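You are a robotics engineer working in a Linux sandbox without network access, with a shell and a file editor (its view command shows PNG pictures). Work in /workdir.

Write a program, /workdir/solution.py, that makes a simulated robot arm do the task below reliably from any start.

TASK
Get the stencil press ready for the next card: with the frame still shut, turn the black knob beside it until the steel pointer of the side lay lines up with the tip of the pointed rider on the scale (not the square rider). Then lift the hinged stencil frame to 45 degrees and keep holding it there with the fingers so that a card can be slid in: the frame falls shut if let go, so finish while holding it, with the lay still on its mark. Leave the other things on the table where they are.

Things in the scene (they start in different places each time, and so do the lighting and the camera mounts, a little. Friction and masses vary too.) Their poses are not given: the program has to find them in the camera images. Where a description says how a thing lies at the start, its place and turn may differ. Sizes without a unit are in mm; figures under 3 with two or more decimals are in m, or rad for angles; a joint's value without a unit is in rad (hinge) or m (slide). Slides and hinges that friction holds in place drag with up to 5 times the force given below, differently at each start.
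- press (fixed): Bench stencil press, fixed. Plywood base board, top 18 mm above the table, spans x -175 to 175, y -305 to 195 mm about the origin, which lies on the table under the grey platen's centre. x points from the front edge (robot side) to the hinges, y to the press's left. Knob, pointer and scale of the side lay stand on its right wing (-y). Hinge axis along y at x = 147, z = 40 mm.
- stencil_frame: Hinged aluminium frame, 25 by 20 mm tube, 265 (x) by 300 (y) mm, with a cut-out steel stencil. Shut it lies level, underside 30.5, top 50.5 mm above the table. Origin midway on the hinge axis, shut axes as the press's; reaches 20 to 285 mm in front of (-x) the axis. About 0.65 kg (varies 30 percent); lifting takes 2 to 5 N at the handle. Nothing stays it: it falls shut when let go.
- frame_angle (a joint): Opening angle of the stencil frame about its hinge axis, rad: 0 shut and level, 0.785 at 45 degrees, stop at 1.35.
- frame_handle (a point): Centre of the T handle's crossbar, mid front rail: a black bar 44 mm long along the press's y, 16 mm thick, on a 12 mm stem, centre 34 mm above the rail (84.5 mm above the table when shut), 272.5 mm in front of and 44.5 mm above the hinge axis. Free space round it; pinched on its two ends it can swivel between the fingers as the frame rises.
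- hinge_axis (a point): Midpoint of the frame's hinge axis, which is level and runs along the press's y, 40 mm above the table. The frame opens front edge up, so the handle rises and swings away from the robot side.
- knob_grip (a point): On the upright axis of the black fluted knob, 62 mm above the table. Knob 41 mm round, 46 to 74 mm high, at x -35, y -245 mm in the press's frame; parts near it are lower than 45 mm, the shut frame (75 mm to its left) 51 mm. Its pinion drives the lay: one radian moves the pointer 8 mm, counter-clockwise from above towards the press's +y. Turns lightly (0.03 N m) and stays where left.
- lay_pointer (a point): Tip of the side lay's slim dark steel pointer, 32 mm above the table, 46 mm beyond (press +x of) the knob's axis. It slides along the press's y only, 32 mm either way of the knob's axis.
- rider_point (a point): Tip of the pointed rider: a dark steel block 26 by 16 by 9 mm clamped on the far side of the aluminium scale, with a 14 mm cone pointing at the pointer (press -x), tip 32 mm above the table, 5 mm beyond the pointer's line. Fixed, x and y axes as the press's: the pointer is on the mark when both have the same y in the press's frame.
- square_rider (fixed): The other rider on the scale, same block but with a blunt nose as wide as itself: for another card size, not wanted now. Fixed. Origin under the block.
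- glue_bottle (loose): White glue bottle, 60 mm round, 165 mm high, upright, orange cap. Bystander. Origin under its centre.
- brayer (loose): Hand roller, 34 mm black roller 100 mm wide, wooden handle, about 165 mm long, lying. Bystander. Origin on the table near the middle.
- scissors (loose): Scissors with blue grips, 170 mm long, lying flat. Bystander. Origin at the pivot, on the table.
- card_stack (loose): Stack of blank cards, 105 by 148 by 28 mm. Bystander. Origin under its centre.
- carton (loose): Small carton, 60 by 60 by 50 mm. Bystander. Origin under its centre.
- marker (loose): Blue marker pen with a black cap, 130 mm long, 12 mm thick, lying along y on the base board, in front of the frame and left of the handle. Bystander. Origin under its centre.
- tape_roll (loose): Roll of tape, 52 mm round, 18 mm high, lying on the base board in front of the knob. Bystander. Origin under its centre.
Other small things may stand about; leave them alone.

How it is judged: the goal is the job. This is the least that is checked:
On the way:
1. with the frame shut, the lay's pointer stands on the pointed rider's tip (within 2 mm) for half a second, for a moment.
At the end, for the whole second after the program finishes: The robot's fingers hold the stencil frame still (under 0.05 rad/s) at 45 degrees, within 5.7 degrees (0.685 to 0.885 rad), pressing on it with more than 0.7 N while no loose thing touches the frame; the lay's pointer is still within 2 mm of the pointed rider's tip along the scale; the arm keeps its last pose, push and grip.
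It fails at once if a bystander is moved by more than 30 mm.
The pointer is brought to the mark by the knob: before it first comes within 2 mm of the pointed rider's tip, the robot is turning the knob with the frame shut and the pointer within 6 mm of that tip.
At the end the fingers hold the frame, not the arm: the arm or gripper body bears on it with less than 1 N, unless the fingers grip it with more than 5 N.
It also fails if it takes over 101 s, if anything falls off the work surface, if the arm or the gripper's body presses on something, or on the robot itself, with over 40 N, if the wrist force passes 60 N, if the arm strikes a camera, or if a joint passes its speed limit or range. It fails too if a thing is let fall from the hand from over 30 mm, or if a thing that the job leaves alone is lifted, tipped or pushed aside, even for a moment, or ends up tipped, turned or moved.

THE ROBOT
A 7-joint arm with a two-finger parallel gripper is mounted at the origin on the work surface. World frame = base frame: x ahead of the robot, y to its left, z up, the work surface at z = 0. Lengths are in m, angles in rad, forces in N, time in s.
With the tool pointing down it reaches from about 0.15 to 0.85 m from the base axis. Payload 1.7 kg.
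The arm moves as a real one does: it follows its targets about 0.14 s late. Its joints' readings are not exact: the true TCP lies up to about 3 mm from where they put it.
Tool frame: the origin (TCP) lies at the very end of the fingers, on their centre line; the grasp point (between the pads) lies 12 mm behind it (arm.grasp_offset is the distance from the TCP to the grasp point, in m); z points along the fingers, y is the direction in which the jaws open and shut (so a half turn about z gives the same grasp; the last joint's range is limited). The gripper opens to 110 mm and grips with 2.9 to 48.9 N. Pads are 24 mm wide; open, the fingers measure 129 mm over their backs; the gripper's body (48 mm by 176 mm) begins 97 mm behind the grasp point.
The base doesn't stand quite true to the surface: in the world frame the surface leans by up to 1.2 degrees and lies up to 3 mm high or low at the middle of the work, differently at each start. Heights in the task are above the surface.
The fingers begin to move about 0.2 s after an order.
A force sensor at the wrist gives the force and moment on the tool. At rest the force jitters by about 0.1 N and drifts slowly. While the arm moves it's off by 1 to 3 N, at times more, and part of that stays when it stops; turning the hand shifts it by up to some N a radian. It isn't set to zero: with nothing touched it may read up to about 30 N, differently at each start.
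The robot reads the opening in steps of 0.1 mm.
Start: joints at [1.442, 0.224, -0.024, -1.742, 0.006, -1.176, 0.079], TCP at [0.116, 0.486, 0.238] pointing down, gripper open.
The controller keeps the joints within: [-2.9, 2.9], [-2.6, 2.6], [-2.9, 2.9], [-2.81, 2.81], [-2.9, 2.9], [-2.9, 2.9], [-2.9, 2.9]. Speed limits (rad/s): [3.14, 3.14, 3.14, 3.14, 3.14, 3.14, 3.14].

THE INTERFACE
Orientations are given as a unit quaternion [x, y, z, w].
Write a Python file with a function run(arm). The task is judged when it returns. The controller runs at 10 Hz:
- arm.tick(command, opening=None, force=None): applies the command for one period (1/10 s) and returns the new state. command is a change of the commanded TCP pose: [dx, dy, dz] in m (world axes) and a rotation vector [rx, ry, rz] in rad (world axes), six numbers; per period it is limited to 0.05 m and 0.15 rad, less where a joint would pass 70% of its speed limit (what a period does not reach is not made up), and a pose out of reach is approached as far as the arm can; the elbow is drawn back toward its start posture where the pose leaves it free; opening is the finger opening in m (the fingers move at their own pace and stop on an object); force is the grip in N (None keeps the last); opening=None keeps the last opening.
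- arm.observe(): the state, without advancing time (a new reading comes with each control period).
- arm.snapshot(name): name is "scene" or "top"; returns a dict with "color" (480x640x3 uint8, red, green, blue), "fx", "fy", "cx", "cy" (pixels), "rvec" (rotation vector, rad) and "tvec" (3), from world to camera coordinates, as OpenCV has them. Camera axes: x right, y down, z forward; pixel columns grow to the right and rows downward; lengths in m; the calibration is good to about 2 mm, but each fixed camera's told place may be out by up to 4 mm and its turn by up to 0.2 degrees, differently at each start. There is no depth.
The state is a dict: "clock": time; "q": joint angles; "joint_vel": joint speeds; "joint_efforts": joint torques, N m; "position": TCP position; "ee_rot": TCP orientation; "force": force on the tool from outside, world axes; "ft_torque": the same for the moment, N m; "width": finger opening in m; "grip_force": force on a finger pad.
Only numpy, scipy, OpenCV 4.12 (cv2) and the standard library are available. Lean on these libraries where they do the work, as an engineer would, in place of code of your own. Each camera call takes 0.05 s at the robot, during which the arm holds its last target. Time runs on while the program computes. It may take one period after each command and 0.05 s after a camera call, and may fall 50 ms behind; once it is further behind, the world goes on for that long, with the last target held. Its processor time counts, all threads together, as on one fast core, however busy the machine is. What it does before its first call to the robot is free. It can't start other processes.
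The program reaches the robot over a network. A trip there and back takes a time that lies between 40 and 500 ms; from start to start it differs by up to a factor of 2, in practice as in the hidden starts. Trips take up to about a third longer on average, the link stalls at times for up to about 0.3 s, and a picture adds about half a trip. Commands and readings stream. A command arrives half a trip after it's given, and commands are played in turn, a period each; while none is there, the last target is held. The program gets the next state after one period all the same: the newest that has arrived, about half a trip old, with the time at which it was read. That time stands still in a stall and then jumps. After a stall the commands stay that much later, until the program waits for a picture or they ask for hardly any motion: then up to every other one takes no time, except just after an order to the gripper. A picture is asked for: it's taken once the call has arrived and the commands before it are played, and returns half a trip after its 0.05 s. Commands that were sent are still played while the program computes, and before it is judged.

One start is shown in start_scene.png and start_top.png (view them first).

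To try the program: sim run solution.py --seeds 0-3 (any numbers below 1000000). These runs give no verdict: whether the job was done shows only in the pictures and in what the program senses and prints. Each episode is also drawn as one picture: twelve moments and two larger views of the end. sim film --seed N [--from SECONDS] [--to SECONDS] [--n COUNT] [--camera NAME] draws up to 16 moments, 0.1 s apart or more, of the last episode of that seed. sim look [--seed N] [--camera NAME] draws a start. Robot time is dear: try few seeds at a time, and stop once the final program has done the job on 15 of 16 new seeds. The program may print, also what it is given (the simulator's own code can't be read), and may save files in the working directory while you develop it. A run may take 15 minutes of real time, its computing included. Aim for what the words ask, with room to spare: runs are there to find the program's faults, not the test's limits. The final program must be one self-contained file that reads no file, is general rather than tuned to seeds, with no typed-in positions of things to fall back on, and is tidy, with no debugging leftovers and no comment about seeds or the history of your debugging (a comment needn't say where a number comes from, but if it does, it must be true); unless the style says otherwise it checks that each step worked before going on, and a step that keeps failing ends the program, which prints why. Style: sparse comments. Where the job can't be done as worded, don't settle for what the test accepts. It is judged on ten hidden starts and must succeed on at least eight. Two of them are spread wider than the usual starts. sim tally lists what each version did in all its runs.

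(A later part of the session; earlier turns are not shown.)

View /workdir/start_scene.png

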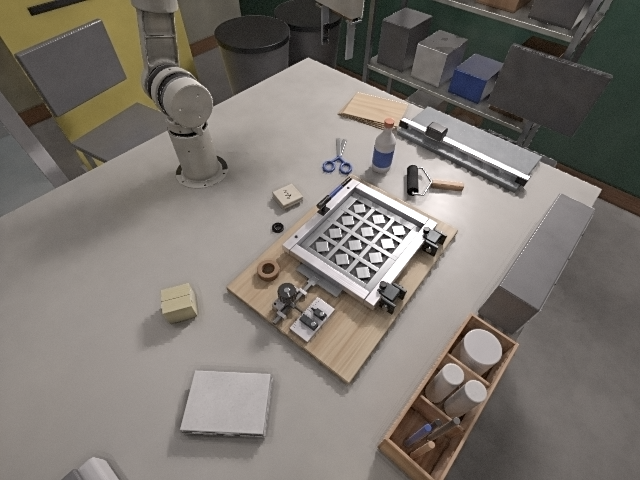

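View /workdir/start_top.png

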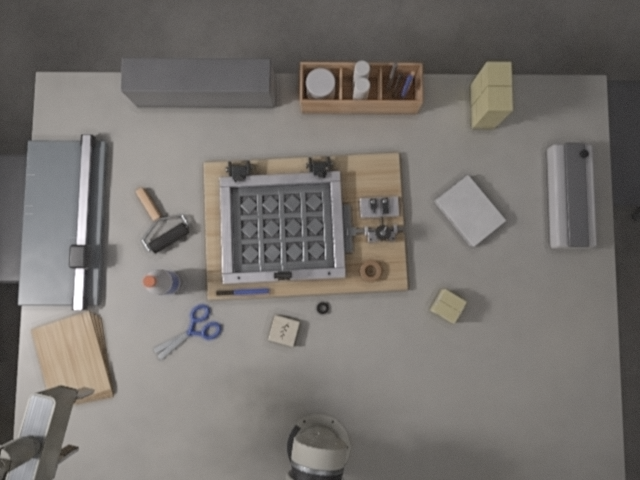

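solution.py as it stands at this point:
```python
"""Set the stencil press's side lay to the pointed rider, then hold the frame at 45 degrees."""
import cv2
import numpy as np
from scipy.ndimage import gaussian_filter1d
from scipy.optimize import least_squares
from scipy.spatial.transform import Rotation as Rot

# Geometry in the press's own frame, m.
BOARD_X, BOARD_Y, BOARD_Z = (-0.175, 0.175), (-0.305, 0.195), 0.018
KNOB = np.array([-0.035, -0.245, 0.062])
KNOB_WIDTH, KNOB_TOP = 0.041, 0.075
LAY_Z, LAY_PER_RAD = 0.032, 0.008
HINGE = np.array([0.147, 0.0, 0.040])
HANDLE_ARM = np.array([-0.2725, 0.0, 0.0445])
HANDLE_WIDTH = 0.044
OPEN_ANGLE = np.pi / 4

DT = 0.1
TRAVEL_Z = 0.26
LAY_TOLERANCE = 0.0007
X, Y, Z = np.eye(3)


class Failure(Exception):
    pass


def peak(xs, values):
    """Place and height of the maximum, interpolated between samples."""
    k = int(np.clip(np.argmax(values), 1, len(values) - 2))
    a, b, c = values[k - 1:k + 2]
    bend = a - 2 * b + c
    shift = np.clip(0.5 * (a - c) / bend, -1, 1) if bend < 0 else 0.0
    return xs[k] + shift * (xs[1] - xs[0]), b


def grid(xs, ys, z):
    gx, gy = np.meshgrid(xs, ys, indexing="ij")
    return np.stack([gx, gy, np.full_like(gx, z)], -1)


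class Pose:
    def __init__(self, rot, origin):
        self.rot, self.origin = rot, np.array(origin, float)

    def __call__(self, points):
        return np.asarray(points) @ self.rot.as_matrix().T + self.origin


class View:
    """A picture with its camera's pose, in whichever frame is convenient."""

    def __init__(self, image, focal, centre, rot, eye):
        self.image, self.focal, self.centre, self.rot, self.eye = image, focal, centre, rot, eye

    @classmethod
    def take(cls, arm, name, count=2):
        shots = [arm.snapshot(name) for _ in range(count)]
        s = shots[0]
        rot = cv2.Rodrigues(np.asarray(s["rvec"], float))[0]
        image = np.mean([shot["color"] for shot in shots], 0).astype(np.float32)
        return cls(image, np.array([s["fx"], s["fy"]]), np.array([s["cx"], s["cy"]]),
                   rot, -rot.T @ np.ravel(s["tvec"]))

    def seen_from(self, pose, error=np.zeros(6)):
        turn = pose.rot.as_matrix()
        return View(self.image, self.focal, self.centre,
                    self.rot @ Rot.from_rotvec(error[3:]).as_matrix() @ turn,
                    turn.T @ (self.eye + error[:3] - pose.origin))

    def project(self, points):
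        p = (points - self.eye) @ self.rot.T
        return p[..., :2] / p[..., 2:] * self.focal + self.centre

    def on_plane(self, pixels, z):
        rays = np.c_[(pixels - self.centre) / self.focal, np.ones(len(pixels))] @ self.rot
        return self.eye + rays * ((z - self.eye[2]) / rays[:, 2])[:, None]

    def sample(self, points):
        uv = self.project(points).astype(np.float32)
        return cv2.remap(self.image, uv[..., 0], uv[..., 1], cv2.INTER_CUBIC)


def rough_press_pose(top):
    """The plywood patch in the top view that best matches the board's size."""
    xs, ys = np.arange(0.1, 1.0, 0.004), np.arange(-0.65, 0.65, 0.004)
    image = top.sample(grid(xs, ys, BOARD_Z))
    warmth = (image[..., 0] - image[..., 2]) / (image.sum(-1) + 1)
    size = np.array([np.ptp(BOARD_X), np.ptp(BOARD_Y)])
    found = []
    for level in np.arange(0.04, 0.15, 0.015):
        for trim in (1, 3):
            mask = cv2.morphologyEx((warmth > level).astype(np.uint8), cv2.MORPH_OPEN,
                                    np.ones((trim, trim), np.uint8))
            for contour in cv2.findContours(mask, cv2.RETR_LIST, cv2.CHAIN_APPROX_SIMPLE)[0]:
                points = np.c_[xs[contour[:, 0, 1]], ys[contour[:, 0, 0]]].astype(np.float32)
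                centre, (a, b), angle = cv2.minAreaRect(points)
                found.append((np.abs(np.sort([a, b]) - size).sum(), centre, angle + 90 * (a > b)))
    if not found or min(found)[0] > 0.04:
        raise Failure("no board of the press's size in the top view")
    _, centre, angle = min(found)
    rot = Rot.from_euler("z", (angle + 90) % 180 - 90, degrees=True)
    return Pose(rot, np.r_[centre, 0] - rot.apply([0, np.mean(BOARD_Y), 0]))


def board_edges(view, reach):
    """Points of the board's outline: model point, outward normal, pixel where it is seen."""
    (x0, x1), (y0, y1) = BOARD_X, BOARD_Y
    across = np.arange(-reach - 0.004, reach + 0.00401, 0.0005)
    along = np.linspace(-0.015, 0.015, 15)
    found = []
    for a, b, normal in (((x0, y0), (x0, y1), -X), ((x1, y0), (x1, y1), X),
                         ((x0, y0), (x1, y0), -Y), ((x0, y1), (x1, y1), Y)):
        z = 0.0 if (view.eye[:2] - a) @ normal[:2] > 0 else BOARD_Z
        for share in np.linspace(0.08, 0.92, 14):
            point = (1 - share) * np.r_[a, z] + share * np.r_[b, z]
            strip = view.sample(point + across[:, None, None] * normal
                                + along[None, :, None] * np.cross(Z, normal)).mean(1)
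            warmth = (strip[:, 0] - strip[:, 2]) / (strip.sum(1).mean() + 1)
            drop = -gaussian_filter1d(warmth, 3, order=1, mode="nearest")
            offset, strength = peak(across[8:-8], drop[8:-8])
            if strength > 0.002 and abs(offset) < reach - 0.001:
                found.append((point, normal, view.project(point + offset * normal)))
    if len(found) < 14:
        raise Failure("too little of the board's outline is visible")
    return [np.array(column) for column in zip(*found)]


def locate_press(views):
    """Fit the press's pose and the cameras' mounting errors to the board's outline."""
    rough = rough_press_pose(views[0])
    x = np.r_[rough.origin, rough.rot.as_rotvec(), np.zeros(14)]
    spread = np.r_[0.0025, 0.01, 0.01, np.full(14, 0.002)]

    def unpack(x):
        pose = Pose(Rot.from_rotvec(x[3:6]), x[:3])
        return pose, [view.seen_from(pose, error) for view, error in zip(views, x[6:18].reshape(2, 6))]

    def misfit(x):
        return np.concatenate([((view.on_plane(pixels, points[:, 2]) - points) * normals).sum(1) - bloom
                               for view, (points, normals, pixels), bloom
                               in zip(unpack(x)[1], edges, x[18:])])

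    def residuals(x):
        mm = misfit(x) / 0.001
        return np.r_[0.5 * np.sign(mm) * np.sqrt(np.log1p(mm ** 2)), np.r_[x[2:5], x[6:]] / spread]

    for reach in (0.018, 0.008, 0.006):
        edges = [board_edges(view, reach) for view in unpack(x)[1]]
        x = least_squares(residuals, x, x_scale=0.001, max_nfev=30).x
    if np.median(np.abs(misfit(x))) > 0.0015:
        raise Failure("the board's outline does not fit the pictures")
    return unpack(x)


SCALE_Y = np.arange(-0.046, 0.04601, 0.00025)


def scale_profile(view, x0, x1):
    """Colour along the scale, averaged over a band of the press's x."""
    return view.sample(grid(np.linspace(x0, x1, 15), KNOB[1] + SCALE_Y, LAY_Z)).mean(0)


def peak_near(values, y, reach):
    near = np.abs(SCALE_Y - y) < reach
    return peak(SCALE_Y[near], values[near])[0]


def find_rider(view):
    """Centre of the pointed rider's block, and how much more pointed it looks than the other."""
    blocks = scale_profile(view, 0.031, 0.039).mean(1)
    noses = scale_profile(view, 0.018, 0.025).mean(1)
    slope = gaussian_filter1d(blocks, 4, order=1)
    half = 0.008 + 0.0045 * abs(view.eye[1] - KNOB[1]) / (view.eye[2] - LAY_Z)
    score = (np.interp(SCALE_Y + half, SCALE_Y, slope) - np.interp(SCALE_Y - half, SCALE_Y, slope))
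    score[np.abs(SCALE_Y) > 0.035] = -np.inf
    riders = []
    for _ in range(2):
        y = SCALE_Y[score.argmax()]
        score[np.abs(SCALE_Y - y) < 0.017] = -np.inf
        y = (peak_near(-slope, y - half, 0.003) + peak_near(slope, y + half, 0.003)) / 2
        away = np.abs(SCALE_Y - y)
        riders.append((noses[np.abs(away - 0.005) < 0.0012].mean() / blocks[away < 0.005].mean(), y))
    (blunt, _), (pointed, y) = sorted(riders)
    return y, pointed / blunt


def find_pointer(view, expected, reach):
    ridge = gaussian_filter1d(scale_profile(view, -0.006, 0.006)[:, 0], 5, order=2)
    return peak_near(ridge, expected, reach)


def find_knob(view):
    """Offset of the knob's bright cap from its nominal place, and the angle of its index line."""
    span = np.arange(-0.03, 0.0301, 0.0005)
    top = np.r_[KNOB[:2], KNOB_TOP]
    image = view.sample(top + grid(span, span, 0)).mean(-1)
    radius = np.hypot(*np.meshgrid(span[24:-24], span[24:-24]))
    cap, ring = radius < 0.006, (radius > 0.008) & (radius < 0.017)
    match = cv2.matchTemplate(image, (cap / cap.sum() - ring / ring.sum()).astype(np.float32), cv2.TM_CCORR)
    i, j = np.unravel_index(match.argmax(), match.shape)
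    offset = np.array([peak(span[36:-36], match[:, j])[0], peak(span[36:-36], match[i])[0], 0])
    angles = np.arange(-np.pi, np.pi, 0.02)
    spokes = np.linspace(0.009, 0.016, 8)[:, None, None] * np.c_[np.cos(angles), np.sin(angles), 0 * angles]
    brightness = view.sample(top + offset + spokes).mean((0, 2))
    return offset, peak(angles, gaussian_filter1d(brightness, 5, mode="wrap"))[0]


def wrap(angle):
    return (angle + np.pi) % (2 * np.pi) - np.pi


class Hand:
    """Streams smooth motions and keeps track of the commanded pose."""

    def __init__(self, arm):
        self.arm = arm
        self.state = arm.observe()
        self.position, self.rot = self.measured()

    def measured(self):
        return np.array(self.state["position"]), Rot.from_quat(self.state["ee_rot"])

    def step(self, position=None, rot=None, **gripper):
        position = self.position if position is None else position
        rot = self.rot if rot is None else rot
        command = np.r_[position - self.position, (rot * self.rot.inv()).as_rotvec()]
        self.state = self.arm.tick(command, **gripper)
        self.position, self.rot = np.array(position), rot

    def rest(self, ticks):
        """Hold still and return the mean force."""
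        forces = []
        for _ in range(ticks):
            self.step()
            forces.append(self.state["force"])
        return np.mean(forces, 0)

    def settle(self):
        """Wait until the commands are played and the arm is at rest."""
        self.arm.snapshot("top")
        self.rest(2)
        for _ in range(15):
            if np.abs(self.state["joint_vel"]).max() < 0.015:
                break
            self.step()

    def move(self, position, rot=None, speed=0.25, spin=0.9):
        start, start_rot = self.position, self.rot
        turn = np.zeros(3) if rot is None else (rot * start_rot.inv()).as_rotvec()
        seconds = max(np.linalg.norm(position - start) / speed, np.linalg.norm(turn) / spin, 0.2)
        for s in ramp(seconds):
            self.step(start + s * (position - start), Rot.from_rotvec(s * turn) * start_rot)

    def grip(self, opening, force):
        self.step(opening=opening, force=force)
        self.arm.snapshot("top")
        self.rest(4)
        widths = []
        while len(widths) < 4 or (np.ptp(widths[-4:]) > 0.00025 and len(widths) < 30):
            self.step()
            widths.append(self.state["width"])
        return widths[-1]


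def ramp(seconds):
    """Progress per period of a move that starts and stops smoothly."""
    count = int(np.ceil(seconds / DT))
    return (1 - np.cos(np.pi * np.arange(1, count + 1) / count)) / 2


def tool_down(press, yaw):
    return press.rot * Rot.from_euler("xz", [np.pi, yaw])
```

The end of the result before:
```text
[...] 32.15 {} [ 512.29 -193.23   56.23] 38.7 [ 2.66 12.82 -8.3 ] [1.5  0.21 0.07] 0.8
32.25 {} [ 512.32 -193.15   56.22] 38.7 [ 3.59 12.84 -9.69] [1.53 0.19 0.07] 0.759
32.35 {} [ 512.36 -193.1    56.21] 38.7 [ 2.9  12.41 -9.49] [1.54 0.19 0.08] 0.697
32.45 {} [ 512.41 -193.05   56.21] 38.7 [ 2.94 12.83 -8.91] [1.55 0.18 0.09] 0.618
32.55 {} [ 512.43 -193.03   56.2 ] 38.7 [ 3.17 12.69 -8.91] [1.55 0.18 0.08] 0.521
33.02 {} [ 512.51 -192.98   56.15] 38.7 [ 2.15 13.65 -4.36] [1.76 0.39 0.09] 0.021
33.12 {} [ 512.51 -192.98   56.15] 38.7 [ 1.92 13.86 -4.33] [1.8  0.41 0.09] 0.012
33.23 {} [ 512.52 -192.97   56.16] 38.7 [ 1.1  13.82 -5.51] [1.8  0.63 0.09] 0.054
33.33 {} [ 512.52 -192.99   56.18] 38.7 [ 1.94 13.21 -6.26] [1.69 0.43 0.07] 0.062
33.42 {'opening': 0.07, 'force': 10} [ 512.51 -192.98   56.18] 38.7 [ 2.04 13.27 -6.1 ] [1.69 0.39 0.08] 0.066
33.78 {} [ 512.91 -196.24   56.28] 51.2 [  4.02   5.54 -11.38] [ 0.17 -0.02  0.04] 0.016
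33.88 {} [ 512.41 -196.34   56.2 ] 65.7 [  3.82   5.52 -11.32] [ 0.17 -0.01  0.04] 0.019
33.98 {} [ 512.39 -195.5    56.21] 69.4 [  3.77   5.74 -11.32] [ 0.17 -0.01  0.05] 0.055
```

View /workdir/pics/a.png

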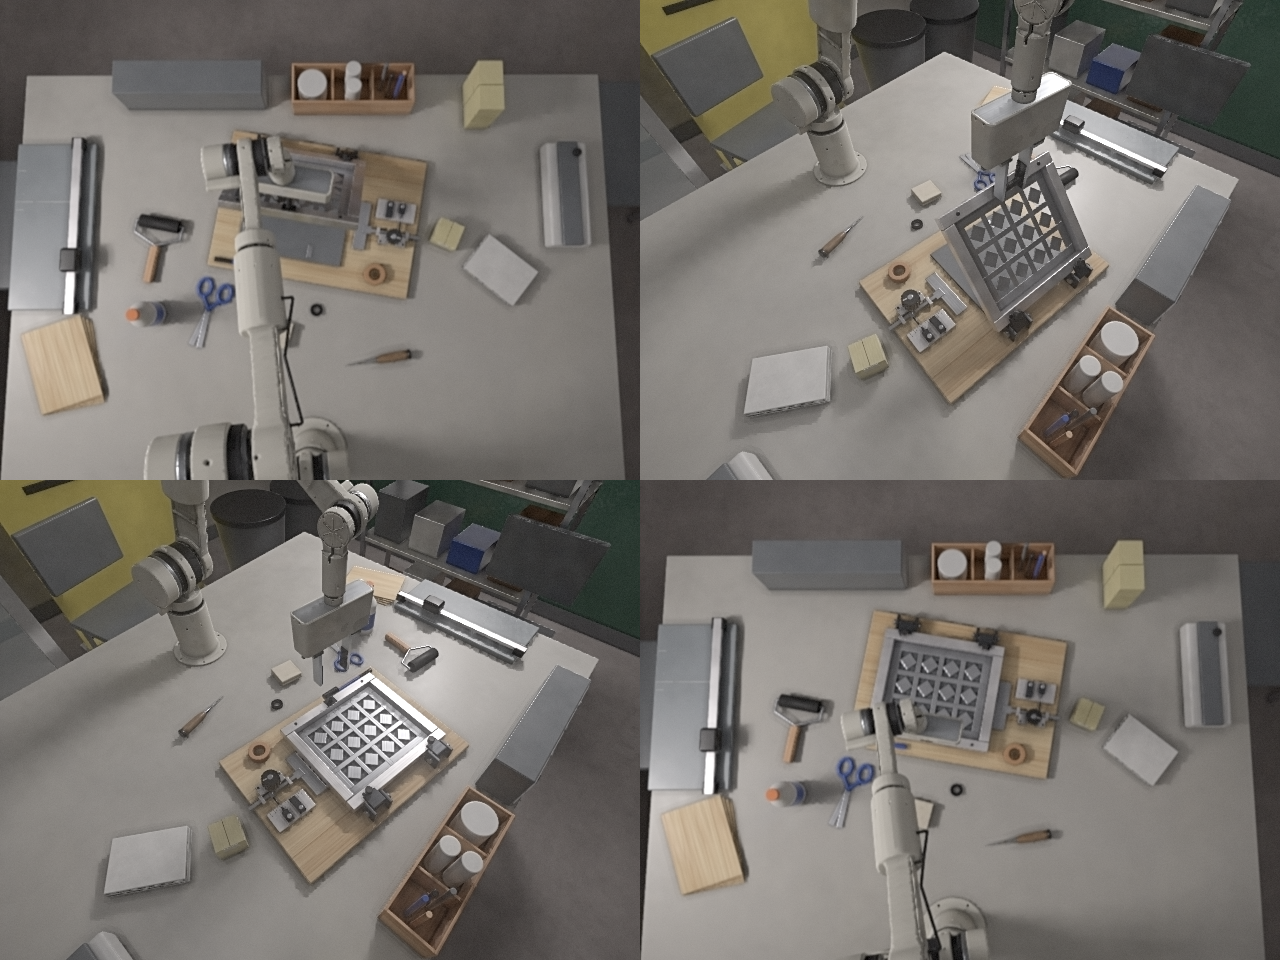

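```bash
cd /workdir; cat > p5.py <<'E'
from solution import *
import pickle,glob
class Fake:
    def __init__(s,d): s.d={k:list(v) for k,v in d.items() if k!='s'}
    def snapshot(s,n): return s.d[n].pop(0)
def starts():
    for f in sorted(glob.glob('data/g*.pkl')):
        a=Fake(pickle.load(open(f,'rb'))); yield locate_press([View.take(a,n,3) for n in ('top','scene')])
def cap2(view):
    off,_=find_knob(view); top=np.r_[KNOB[:2],KNOB_TOP]
    span=np.arange(-.01,.01001,.00025);G=grid(span,span,0);r=np.linalg.norm(G,axis=-1)
    for _ in range(3):
        im=view.sample(top+off+G).mean(-1);hi=np.percentile(im[r<.004],20);lo=np.median(im[(r>.008)&(r<.01)])
        w=np.clip((im-lo)/(hi-lo),.3,.8)-.3; w=cv2.morphologyEx(w.astype(np.float32),cv2.MORPH_OPEN,cv2.getStructuringElement(cv2.MORPH_ELLIPSE,(29,29)))*(r<.009)
        off=off+(G*w[...,None]).sum((0,1))/w.sum()
    angles = np.arange(-np.pi, np.pi, 0.02)
    spokes = np.linspace(0.009, 0.016, 8)[:, None, None] * np.c_[np.cos(angles), np.sin(angles), 0 * angles]
    b = view.sample(top + off + spokes).mean((0, 2))
    return off, peak(angles, gaussian_filter1d(b, 5, mode="wrap"))[0]
if __name__=='__main__':
  np.set_printoptions(precision=2,suppress=True,linewidth=200);A=[];ims=[]
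  for press,views in starts():
    r=[]
    for v in views:
        p=find_pointer(v,0,.034);o,th=find_knob(v);o2,th2=cap2(v)
        pr=scale_profile(v,-.006,.006);ch=(pr[:,0]-pr[:,2])
        pc=peak_near(gaussian_filter1d(ch,8,order=2),p,.004);pc2=peak_near(gaussian_filter1d(ch/pr.sum(1),8,order=2),p,.004)
        i1=o[1]+th*.008;i2=o2[1]+th2*.008;rd=find_rider(v)[0]
        r.append(np.array([p-i1,p-i2,pc-i2,pc2-i2,th*.008,th2*.008,rd-p,rd-pc,rd-pc2,rd-i1,rd-i2])*1e3)
    A.append(r)
    s=np.arange(.026,-.026,-.0002)
    ims.append(np.vstack([cv2.circle(np.clip(v.sample(np.r_[KNOB[:2],KNOB_TOP]+cap2(v)[0]+grid(s,s,0))*1.3,0,255).astype(np.uint8),(130,130),97,(255,0,0)) for v in views]))
  cv2.imwrite('pics/a.png',np.vstack([np.hstack(ims[:6]),np.hstack(ims[6:])])[...,::-1])
  A=np.array(A);print(A.mean(0)[:,:4],A.std(0)[:,:4],sep='\n');d=A[:,0]-A[:,1];print(d.mean(0)[4:],d.std(0)[4:],sep='\n')
E
python3 p5.py
```

View /workdir/pics/a.png

```text
[[-1.2  -1.21 -0.22 -0.08]
 [-0.66 -0.7   0.04  1.11]]
[[0.5  0.5  0.59 3.15]
 [0.61 0.58 0.18 2.94]]
[-0.25 -0.34 -0.46 -0.7   0.23 -1.   -0.96]
[0.33 0.3  0.77 0.94 5.51 0.74 0.7 ]
```

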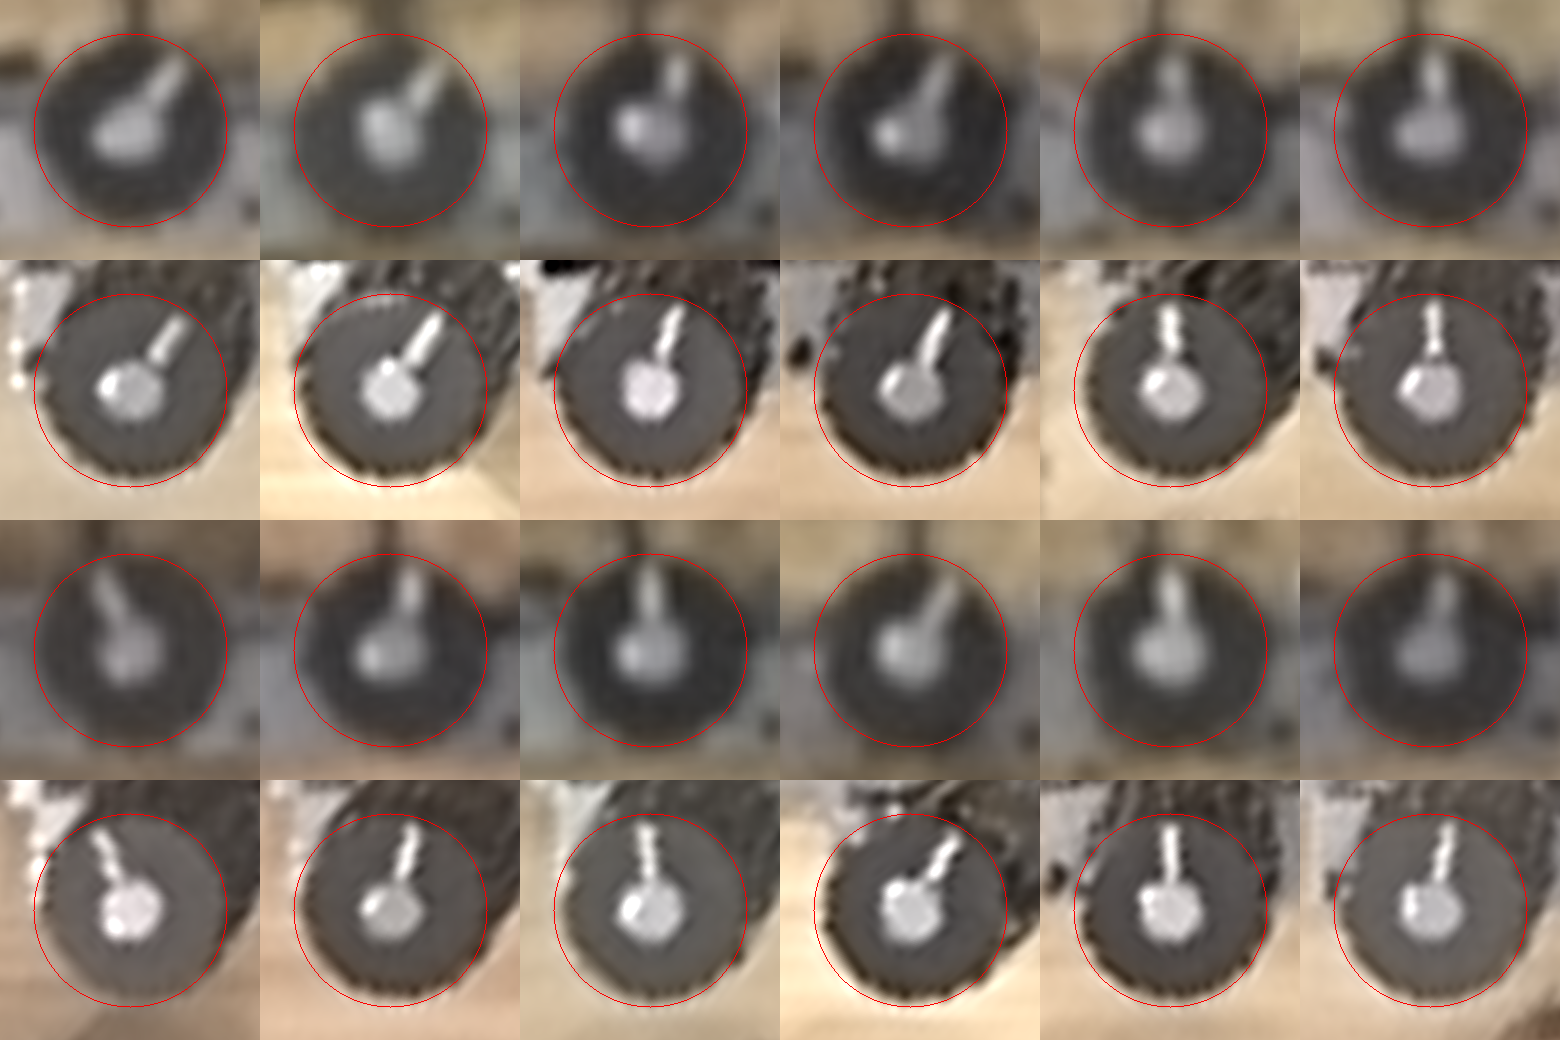

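```bash
cd /workdir; cat > p6.py <<'E'
from p5 import *
def disc(view,c,r0,r1,r2,reach):
    span=np.arange(-r2-reach,r2+reach+1e-6,.00025);n=int(round(reach/.00025))
    im=view.sample(c+grid(span,span,0)).mean(-1)
    rad=np.hypot(*np.meshgrid(span[n:-n],span[n:-n]));a,b=rad<r0,(rad>r1)&(rad<r2)
    k=(a/a.sum()-b/b.sum()).astype(np.float32)
    m=cv2.matchTemplate(im,k,cv2.TM_CCORR);i,j=np.unravel_index(m.argmax(),m.shape)
    hi=np.percentile(im[i:i+len(k),j:j+len(k)][rad<r0*.7],30)
    m=cv2.matchTemplate(np.minimum(im,hi).astype(np.float32),k,cv2.TM_CCORR);i,j=np.unravel_index(m.argmax(),m.shape)
    q=np.linspace(-reach,reach,len(m));return np.array([peak(q,m[:,j])[0],peak(q,m[i])[0]])
if __name__=='__main__':
  np.set_printoptions(precision=2,suppress=True,linewidth=200);S=list(starts())
  for z in (.040,.043,.046):
    A=[]
    for press,views in S:
        r=[]
        for v in views:
            rd=find_rider(v)[0];o,th=cap2(v)
            d=disc(v,np.array([.047,-.245+rd,z]),.0045,.0052,.007,.005)
            r.append(np.array([d[0]-o[0],d[1],rd+d[1]-o[1],rd-o[1]])*1e3)
        A.append(r)
    A=np.array(A);d=A[:,0]-A[:,1];print(z,'\n',A.mean(0)[:,:2].ravel(),A.std(0)[:,:2].ravel(),d.mean(0),d.std(0))
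    if z==.043:print(np.c_[A.reshape(12,-1),d])
  ims=[]
  for press,views in S:
    v=views[1];rd=find_rider(v)[0];s=np.arange(.014,-.014,-.0001)
    im=v.sample(grid(np.arange(.06,.01,-.0001),s-.245+rd,.032));im=np.clip(im*230/np.percentile(im,95),0,255).astype(np.uint8)
    sl=-(v.eye[1]+.245-rd)/(v.eye[2]-.032);h=int((.008+.0045*abs(sl))*1e4)
    for x in (140-h,140,140+h): im[::6,x]=(255,0,0)
    ims.append(im)
  cv2.imwrite('pics/a.png',np.vstack([np.hstack(ims[:6]),np.hstack(ims[6:])])[...,::-1])
E
python3 p6.py
```

View /workdir/pics/a.png

```text
0.04 
 [-0.04  1.96  0.69  0.5 ] [0.55 0.56 0.32 0.49] [-0.73  1.46  0.15 -1.3 ] [0.67 0.61 0.58 0.92]
0.043 
 [-0.61  2.31  1.78 -0.22] [0.53 0.6  0.35 0.71] [-2.39  2.53  1.23 -1.3 ] [0.65 0.73 0.59 0.92]
[[ -0.87   1.26 -13.01 -14.27   2.21   0.3  -14.74 -15.04  -3.08   0.96   1.73   0.78]
 [  0.     3.12 -11.83 -14.95   2.45  -0.54 -13.29 -12.75  -2.44   3.67   1.46  -2.2 ]
 [ -1.09   2.34  12.79  10.44   1.91  -0.81  12.67  13.49  -3.     3.15   0.11  -3.04]
 [ -0.14   2.06  15.65  13.58   1.58   0.03  15.08  15.05  -1.72   2.03   0.56  -1.47]
 [  0.29   2.    13.73  11.73   1.21  -1.17  12.56  13.73  -0.93   3.17   1.17  -2.  ]
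 [ -0.9    2.41 -10.74 -13.16   2.18   0.42 -11.98 -12.4   -3.08   1.99   1.24  -0.75]
 [ -1.1    1.74  15.34  13.6    1.6   -1.02  13.66  14.69  -2.69   2.76   1.68  -1.08]
 [  0.04   1.92 -11.38 -13.31   1.82   0.11 -12.33 -12.44  -1.78   1.82   0.95  -0.86]
 [ -0.53   2.45 -14.64 -17.08   1.42  -0.45 -16.77 -16.32  -1.95   2.9    2.14  -0.76]
 [ -1.43   1.99 -16.98 -18.97   1.4   -1.18 -18.5  -17.32  -2.82   3.16   1.52  -1.65]
 [ -0.41   3.02 -10.73 -13.76   1.8    0.84 -11.13 -11.97  -2.22   2.18   0.4   -1.78]
 [ -1.13   3.41 -13.29 -16.7    1.79   0.84 -15.08 -15.92  -2.92   2.57   1.79  -0.78]]
0.046 
 [-1.15  2.66  2.87 -0.94] [0.53 0.64 0.41 0.98] [-4.01  3.6   2.3  -1.3 ] [0.65 0.89 0.69 0.92]
```

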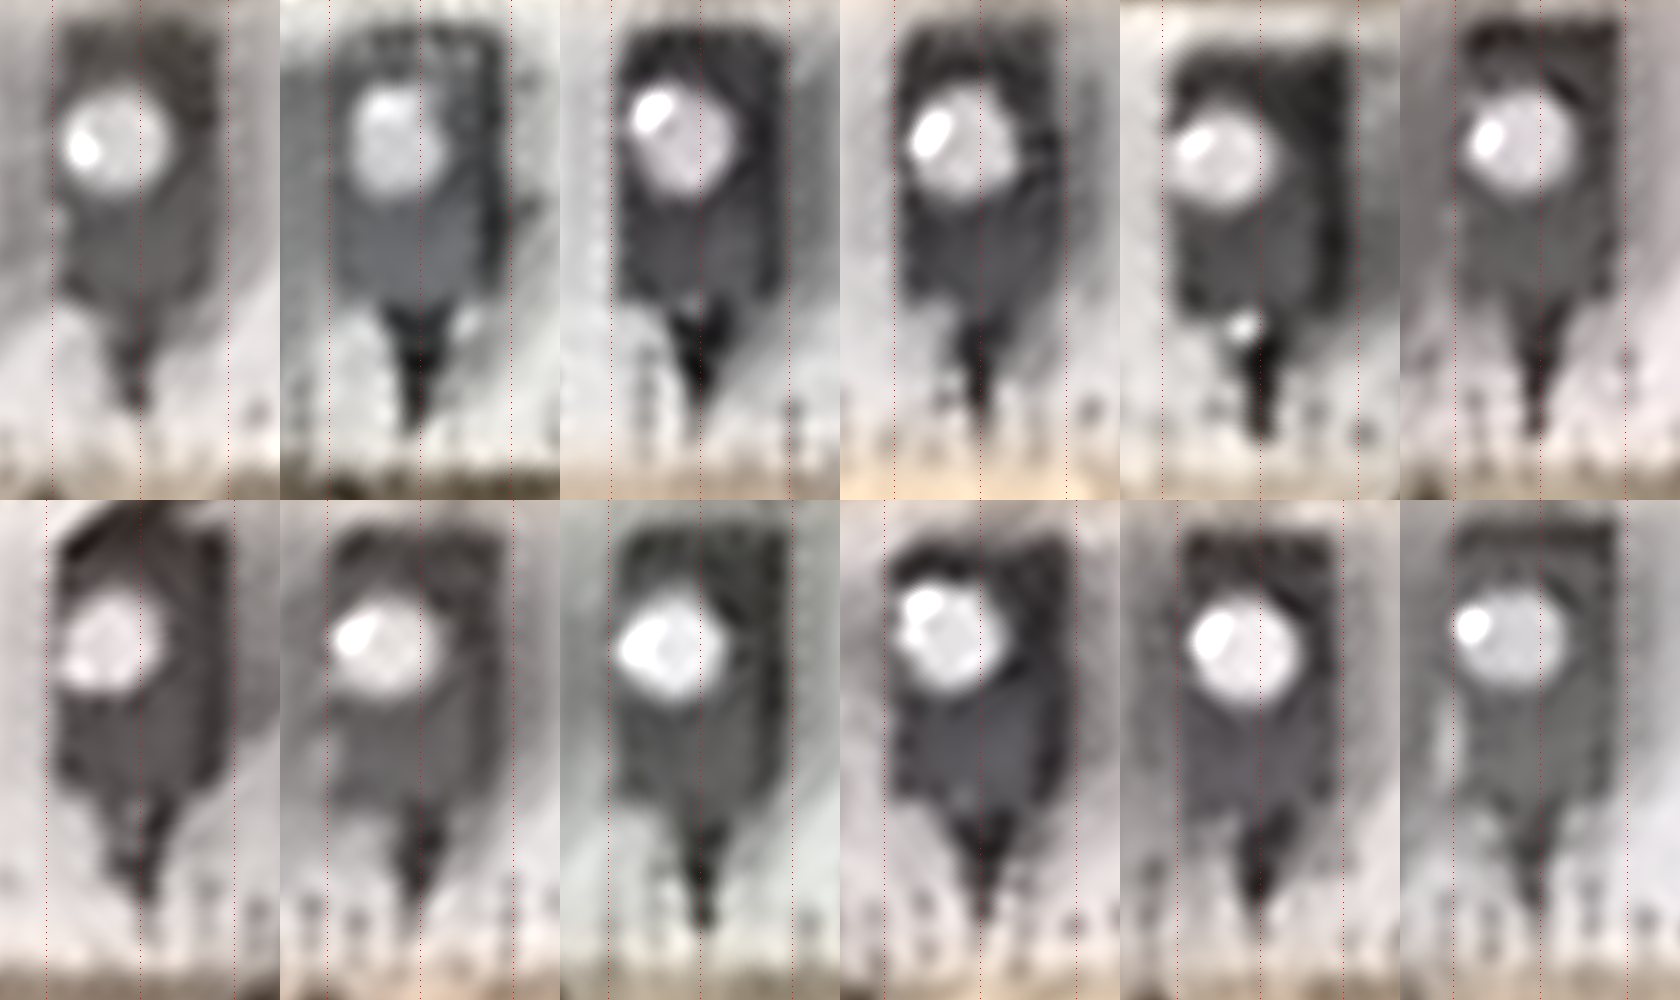

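```bash
cd /workdir; cp solution.py sol0.py; sed -i 's/from solution/from sol0/' p5.py; python3 - <<'E'
s=open('sol0.py').read()
head=s[:s.index("SCALE_Y = np.arange")]
head=head[:head.index("# Geometry")]+'''# Geometry in the press's own frame, m.
BOARD_X, BOARD_Y, BOARD_Z = (-0.175, 0.175), (-0.305, 0.195), 0.018
KNOB = np.array([-0.035, -0.245, 0.062])
KNOB_WIDTH, KNOB_CAP_Z = 0.040, 0.075
LAY_Z, LAY_PER_RAD, LAY_TRAVEL = 0.032, 0.008, 0.032
SCREW_X, SCREW_Z = 0.047, 0.0395
SCALE_Y = np.arange(-0.046, 0.04601, 0.00025)  # measured from the knob's axis
HINGE = np.array([0.147, 0.0, 0.040])
HANDLE_ARM = np.array([-0.2725, 0.0, 0.0445])
HANDLE_WIDTH = 0.044
OPEN_ANGLE = np.pi / 4

DT = 0.1
TRIES = 3
TRAVEL_Z, HOVER_Z = 0.26, 0.15
JAWS_OPEN = 0.075
LIGHT_GRIP, FIRM_GRIP, FORCE_LIMIT = 10.0, 24.0, 30.0
WRIST_SWING = 2.0
LAY_GOAL, LAY_LIMIT = 0.0006, 0.0013
X, Y, Z = np.eye(3)


'''+head[head.index("class Failure"):]
head=head.replace('''        return np.asarray(points) @ self.rot.as_matrix().T + self.origin
''','''        return self.rot.apply(points) + self.origin

    def local(self, points):
        return self.rot.inv().apply(points - self.origin)
''')
head=head.replace('''class Failure(Exception):
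    pass
''','''class Failure(Exception):
    pass


def retry(step, *args):
    for _ in range(TRIES - 1):
        try:
            return step(*args)
        except Failure as reason:
            print(f"Trying again: {reason}")
    return step(*args)
''')
head=head.replace('''def locate_press(views):
    """Fit the press's pose and the cameras' mounting errors to the board's outline."""
''','''def locate_press(arm):
    """Fit the press's pose and the cameras' mounting errors to the board's outline."""
    views = [View.take(arm, name) for name in ("top", "scene")]
''').replace('''    x = np.r_[rough.origin''','''    # Unknowns: press pose (6), then each camera's error (6 each), then each outline's bloom.
    x = np.r_[rough.origin''')
head=head.replace('''    def __init__(self, image, focal, centre, rot, eye):
        self.image, self.focal, self.centre, self.rot, self.eye = image, focal, centre, rot, eye
''','''    name: str
    image: np.ndarray
    focal: np.ndarray
    centre: np.ndarray
    rot: np.ndarray
    eye: np.ndarray
''').replace("class View:","@dataclass\nclass View:").replace("return cls(image,","return cls(name, image,").replace('''    def seen_from(self, pose, error=np.zeros(6)):
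        turn = pose.rot.as_matrix()
        return View(self.image, self.focal, self.centre,
                    self.rot @ Rot.from_rotvec(error[3:]).as_matrix() @ turn,
                    turn.T @ (self.eye + error[:3] - pose.origin))
''','''    def retaken(self, arm):
        return replace(self, image=View.take(arm, self.name).image)

    def seen_from(self, pose, error):
        return replace(self, rot=self.rot @ (Rot.from_rotvec(error[3:]) * pose.rot).as_matrix(),
                       eye=pose.local(self.eye + error[:3]))
''').replace('"""\nimport cv2','"""\nfrom dataclasses import dataclass, replace\n\nimport cv2')
tail='''def scale_profile(view, x0, x1):
    """Colour along the scale, averaged over a band of the press's x."""
    return view.sample(grid(np.linspace(x0, x1, 15), KNOB[1] + SCALE_Y, LAY_Z)).mean(0)


def peak_near(values, y, reach):
    near = np.abs(SCALE_Y - y) < reach
    return peak(SCALE_Y[near], values[near])[0]


def find_disc(view, guess, radius, ring, reach):
    """Centre of a bright level disc that has a dark ring round it."""
    step = 0.0004
    inner, margin = int(ring[1] / step), int(reach / step)
    span = np.arange(-inner - margin, inner + margin + 1) * step
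    image = view.sample(guess + grid(span, span, 0)).mean(-1)
    distance = np.hypot(*np.meshgrid(span[margin:-margin], span[margin:-margin]))
    disc, surround = distance < radius, (distance > ring[0]) & (distance < ring[1])
    kernel = (disc / disc.sum() - surround / surround.sum()).astype(np.float32)
    for _ in range(2):
        match = cv2.matchTemplate(image, kernel, cv2.TM_CCORR)
        i, j = np.unravel_index(match.argmax(), match.shape)
        face = image[i:i + len(kernel), j:j + len(kernel)][distance < 0.7 * radius]
        image = np.minimum(image, np.float32(np.percentile(face, 30)))  # flattens glints
    shifts = span[inner:-inner]
    return guess + [peak(shifts, match[:, j])[0], peak(shifts, match[i])[0], 0]


def rider_readings(view):
    """The pointed rider's place on the scale, by its block, its cone and its screw."""
    blocks = scale_profile(view, 0.031, 0.039).mean(1)
    noses = scale_profile(view, 0.018, 0.025).mean(1)
    slope = gaussian_filter1d(blocks, 4, order=1)
    half = 0.0085
    score = np.interp(SCALE_Y + half, SCALE_Y, slope) - np.interp(SCALE_Y - half, SCALE_Y, slope)
    score[np.abs(SCALE_Y) > LAY_TRAVEL + 0.003] = -np.inf
    riders = []
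    for _ in range(2):
        y = SCALE_Y[score.argmax()]
        score[np.abs(SCALE_Y - y) < 2 * half] = -np.inf
        y = (peak_near(-slope, y - half, 0.003) + peak_near(slope, y + half, 0.003)) / 2
        away = np.abs(SCALE_Y - y)
        # The bright scale shows beside a cone, but not beside a square nose.
        beside_nose = noses[np.abs(away - 0.005) < 0.0012].mean()
        riders.append((beside_nose / (blocks[away < 0.005].mean() + 1), y))
    (blunt, _), (pointed, block) = sorted(riders)
    if pointed < 1.2 * blunt:
        raise Failure("cannot tell the pointed rider from the square one")
    cone = peak_near(gaussian_filter1d(noses, 6, order=2), block, 0.004)
    screw = find_disc(view, np.array([SCREW_X, KNOB[1] + block, SCREW_Z]), 0.0045, (0.0052, 0.007), 0.005)
    return [block, cone, screw[1] - KNOB[1]]


def pointer_readings(view):
    """The pointer's place on the scale, by the knob's index line and by the rod's shade and colour."""
    cap = find_disc(view, np.r_[KNOB[:2], KNOB_CAP_Z], 0.006, (0.008, 0.017), 0.01)
    angles = np.arange(-np.pi, np.pi, 0.02)
    spokes = np.linspace(0.009, 0.016, 8)[:, None, None] * np.c_[np.cos(angles), np.sin(angles), 0 * angles]
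    angle = peak(angles, gaussian_filter1d(view.sample(cap + spokes).mean((0, 2)), 5, mode="wrap"))[0]
    band = scale_profile(view, -0.006, 0.006)
    dark = gaussian_filter1d(band[:, 0], 5, order=2)
    grey = gaussian_filter1d(band[:, 0] - band[:, 2], 8, order=2)
    # The index line points along +x at mid travel; the rod settles which whole turn it is.
    options = cap[1] - KNOB[1] + LAY_PER_RAD * (angle + 2 * np.pi * np.array([-1, 0, 1]))
    index = max(options[np.abs(options) < LAY_TRAVEL + 0.003],
                key=lambda y: dark[np.abs(SCALE_Y - y) < 0.003].max())
    return [index, peak_near(dark, index, 0.005), peak_near(grey, index, 0.005)]


def lay_gap(views):
    """How far the pointer has to go along +y. The scene camera is sharper, so it is asked first."""
    for view in sorted(views, key=lambda view: view.name != "scene"):
        try:
            rider, pointer = np.sort(rider_readings(view)), np.sort(pointer_readings(view))
            if max(np.diff(rider).min(), np.diff(pointer).min()) > 0.001:
                raise Failure("the readings of the scale disagree")
            return rider[1] - pointer[1]
        except Failure as reason:
            print(f"{view.name} camera: {reason}")
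    raise Failure("neither camera can read the scale")


def ramp(seconds):
    """Progress per period of a move that starts and stops smoothly."""
    count = int(np.ceil(seconds / DT))
    return (1 - np.cos(np.pi * np.arange(1, count + 1) / count)) / 2


class Hand:
    """Drives the downward-pointing tool by position and yaw in the press's frame."""

    def __init__(self, arm, press):
        self.arm, self.press = arm, press
        self.state = arm.observe()
        self.rot = Rot.from_quat(self.state["ee_rot"])
        self.position = self.measured()
        heading = (press.rot.inv() * self.rot).apply(X)
        self.yaw = np.arctan2(heading[1], heading[0])
        self.free_force = np.array(self.state["force"])
        self.offset = np.zeros(3)  # where the fingers found things, less where the cameras saw them

    def measured(self):
        return self.press.local(np.array(self.state["position"]))

    def load(self):
        return np.linalg.norm(self.state["force"] - self.free_force)

    def neutral_yaw(self, position):
        """The yaw that leaves the last joint in the middle of its range."""
        outward = position - self.press.local(np.zeros(3))
        return np.arctan2(outward[1], outward[0])

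    def step(self, position, yaw):
        rot = self.press.rot * Rot.from_euler("xz", [np.pi, yaw])
        self.state = self.arm.tick(np.r_[self.press.rot.apply(position - self.position),
                                         (rot * self.rot.inv()).as_rotvec()])
        self.position, self.yaw, self.rot = position, yaw, rot

    def rest(self, ticks, **gripper):
        for _ in range(ticks):
            self.state = self.arm.tick(np.zeros(6), **gripper)
            gripper = {}

    def settle(self):
        self.arm.snapshot("top")  # returns only once all commands have been played
        self.rest(3)

    def follow(self, path, seconds, guarded=True):
        for s in ramp(seconds):
            self.step(*path(s))
            if guarded and self.load() > FORCE_LIMIT:
                raise Failure(f"the hand met {self.load():.0f} N of resistance")

    def move(self, position, yaw=None, speed=0.18, spin=0.7, guarded=True):
        start, start_yaw = self.position, self.yaw
        turn = 0.0 if yaw is None else yaw - start_yaw
        seconds = max(np.linalg.norm(position - start) / speed, abs(turn) / spin, 0.3)
        self.follow(lambda s: (start + s * (position - start), start_yaw + s * turn), seconds, guarded)

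    def jaws(self, opening, force):
        self.rest(1, opening=opening, force=force)
        self.settle()
        widths = []
        while len(widths) < 3 or (np.ptp(widths[-3:]) > 0.00025 and len(widths) < 30):
            self.rest(1)
            widths.append(self.state["width"])

    def release(self):
        for _ in range(TRIES):
            self.jaws(JAWS_OPEN, LIGHT_GRIP)
            if self.state["width"] > JAWS_OPEN - 0.01:
                return
        raise Failure("the fingers do not open")

    def rise(self):
        self.move(np.r_[self.position[:2], max(self.position[2], HOVER_Z)], speed=0.12, guarded=False)

    def descend(self, point, yaw):
        target = point + self.offset
        self.move(np.r_[target[:2], HOVER_Z], yaw)
        self.move(target + 0.04 * Z, speed=0.08)
        self.free_force = np.array(self.state["force"])
        self.move(target, speed=0.035)
        self.settle()
        if self.load() > 8 or np.linalg.norm(self.measured() - target) > 0.004:
            raise Failure("the open fingers did not get down freely")

    def holds(self, width):
        return abs(self.state["width"] - width) < 0.004 and self.state["grip_force"] > LIGHT_GRIP / 2

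    def grasp(self, width, name):
        """Close on a fixed thing and give way to it: the grip pulls the springy arm to its centre."""
        lag = self.measured() - self.position
        across = np.array([np.sin(self.yaw), -np.cos(self.yaw), 0])
        self.jaws(0.0, LIGHT_GRIP)
        for _ in range(4):
            pull = (self.measured() - self.position - lag) @ across * across
            self.offset += pull
            self.move(self.position + pull)
            if np.linalg.norm(pull) < 0.001:
                break
            self.settle()
        if not self.holds(width):
            raise Failure(f"the fingers missed the {name} (opening {self.state['width'] * 1000:.1f} mm)")

    def tighten(self):
        self.rest(4, opening=0.0, force=FIRM_GRIP)


def turn_knob(hand, angle, yaw):
    """Turn by the angle, gripping at the given yaw, or after centring on the knob if there is none."""
    angle = np.clip(angle, -2 * WRIST_SWING, 2 * WRIST_SWING)
    point = KNOB - 0.006 * Z
    neutral = hand.neutral_yaw(point)
    try:
        if yaw is None or abs(yaw + angle - neutral) > WRIST_SWING:
            yaw = neutral - angle / 2
            hand.descend(point, yaw + np.copysign(np.pi / 2, angle))
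            hand.grasp(KNOB_WIDTH, "knob")
            hand.release()
            hand.move(hand.position, yaw)
            hand.settle()
        else:
            hand.descend(point, yaw)
        hand.grasp(KNOB_WIDTH, "knob")
        hand.tighten()
        hand.move(hand.position, yaw + angle, spin=0.55)
        hand.settle()
        return yaw + angle
    finally:
        hand.release()
        hand.rise()


def set_lay(hand, views):
    def measure():
        return lay_gap([view.retaken(hand.arm) for view in views])

    gap, yaw = retry(measure), None
    hand.rest(1, opening=JAWS_OPEN)
    hand.move(np.r_[KNOB[:2], TRAVEL_Z], hand.neutral_yaw(KNOB))
    for _ in range(TRIES):
        try:
            yaw = turn_knob(hand, gap / LAY_PER_RAD, yaw)
        except Failure as reason:
            print(f"Turning the knob failed: {reason}")
            yaw = None
        hand.move(np.r_[(HINGE + HANDLE_ARM + hand.offset)[:2], HOVER_Z], 0.0)
        gap = retry(measure)
        print(f"Pointer {gap * 1000:+.1f} mm from the mark")
        if abs(gap) < LAY_GOAL:
            return
    if abs(gap) > LAY_LIMIT:
        raise Failure("the pointer could not be brought to the mark")


def lift_frame(hand):
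    """Pinch the handle's ends and carry it along its arc, letting it swivel between the pads."""
    def on_arc(angle):
        return start + Rot.from_euler("y", angle).apply(HANDLE_ARM) - HANDLE_ARM, 0.0

    def angle_at(position):
        x, _, z = position - start + HANDLE_ARM
        return np.arctan2(z, -x) - np.arctan2(HANDLE_ARM[2], -HANDLE_ARM[0])

    start = None
    try:
        hand.descend(HINGE + HANDLE_ARM - 0.014 * Z, 0.0)
        hand.grasp(HANDLE_WIDTH, "handle")
        hand.tighten()
        start = hand.position
        hand.follow(lambda s: on_arc(s * OPEN_ANGLE), 5.0)
        hand.settle()
        hand.rest(10)
        if not hand.holds(HANDLE_WIDTH):
            raise Failure("the handle slipped out of the fingers")
        angle = angle_at(hand.measured())
        if abs(angle - OPEN_ANGLE) > 0.05:
            raise Failure(f"the frame stopped at {np.degrees(angle):.0f} degrees")
        return angle
    except Failure:
        if start is not None and hand.holds(HANDLE_WIDTH):
            raised = angle_at(hand.position)
            hand.follow(lambda s: on_arc((1 - s) * raised), 4.0, guarded=False)
            hand.settle()
        hand.release()
        hand.rise()
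        raise


def run(arm):
    try:
        press, views = retry(locate_press, arm)
        hand = Hand(arm, press)
        set_lay(hand, views)
        angle = retry(lift_frame, hand)
        gap = retry(lambda: lay_gap([view.retaken(arm) for view in views]))
        if abs(gap) > LAY_LIMIT:
            raise Failure(f"with the frame up, the pointer reads {gap * 1000:+.1f} mm from the mark")
        print(f"Holding the frame at {np.degrees(angle):.1f} degrees, "
              f"pointer {gap * 1000:+.1f} mm from the mark")
    except Failure as reason:
        print(f"Stopped: {reason}")
'''
open('solution.py','w').write(head+tail)
E
cat > t1.py <<'E'
from solution import *
import pickle,glob,time
class Fake:
    def __init__(s,d): s.d={k:list(v)*5 for k,v in d.items() if k!='s'}
    def snapshot(s,n): return s.d[n].pop(0)
np.set_printoptions(precision=2,suppress=True,linewidth=200)
for f in sorted(glob.glob('data/g*.pkl')):
    t=time.time();p,vs=locate_press(Fake(pickle.load(open(f,'rb'))));o=[]
    for v in vs[::-1]:
        r,q=rider_readings(v),pointer_readings(v);o+=[np.array(r)*1e3,np.array(q)*1e3,'gap %.2f'%((np.median(r)-np.median(q))*1e3)]
    print(*o,'%.2f'%(time.time()-t))
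E
python3 t1.py
```

```text
[-15.97 -15.35 -15.  ] [-5.96 -6.87 -6.08] gap -9.27 [-14.13 -15.09 -13.17] [-4.8  -5.49 -4.42] gap -9.33 0.16
[-14.   -13.54 -13.65] [-5.99 -7.01 -6.02] gap -7.63 [-14.16 -11.28 -11.46] [-4.45 -5.62 -3.22] gap -7.01 0.17
[13.01 13.16 13.  ] [-2.95 -2.83 -2.9 ] gap 15.91 [11.81 12.57 13.8 ] [-2.05 -3.69 -2.36] gap 14.93 0.15
[15.49 15.57 16.04] [-3.04 -3.11 -2.77] gap 18.61 [14.34 13.7  15.94] [-3.07 -4.58 -3.02] gap 17.41 0.16
[12.94 12.91 13.24] [-0.8  -0.86 -0.53] gap 13.74 [12.72 11.88 14.47] [ 0.48 -0.54  1.08] gap 12.24 0.15
[-11.79 -11.46 -10.94] [ 0.12 -0.77 -0.1 ] gap -11.36 [-11.88 -10.18  -9.67] [ 0.84 -0.55  0.39] gap -10.57 0.13
[13.46 13.02 13.5 ] [1.9  0.43 2.18] gap 11.56 [14.01 13.52 15.51] [3.41 3.   2.26] gap 11.01 0.15
[-14.13 -13.53 -12.97] [-4.15 -4.53 -3.8 ] gap -9.39 [-13.31 -14.4  -11.88] [-2.78 -3.19 -2.97] gap -10.33 0.15
[-16.68 -16.82 -16.1 ] [ 0.05 -1.54 -0.04] gap -16.63 [-15.82 -17.42 -14.05] [1.07 0.01 1.01] gap -16.82 0.15
[-19.23 -19.33 -19.12] [-6.4  -6.01 -6.05] gap -13.18 [-17.54 -17.42 -16.01] [-3.11 -4.92 -3.88] gap -13.55 0.14
[-9.67 -9.22 -8.57] [2.34 1.51 2.18] gap -11.40 [-11.99 -11.34  -9.53] [ 1.46 -0.56  0.39] gap -11.73 0.13
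[-16.21 -15.5  -14.75] [-2.19 -3.25 -1.99] gap -13.30 [-16.43 -20.04 -13.18] [-1.47 -2.31 -0.8 ] gap -14.96 0.14
```

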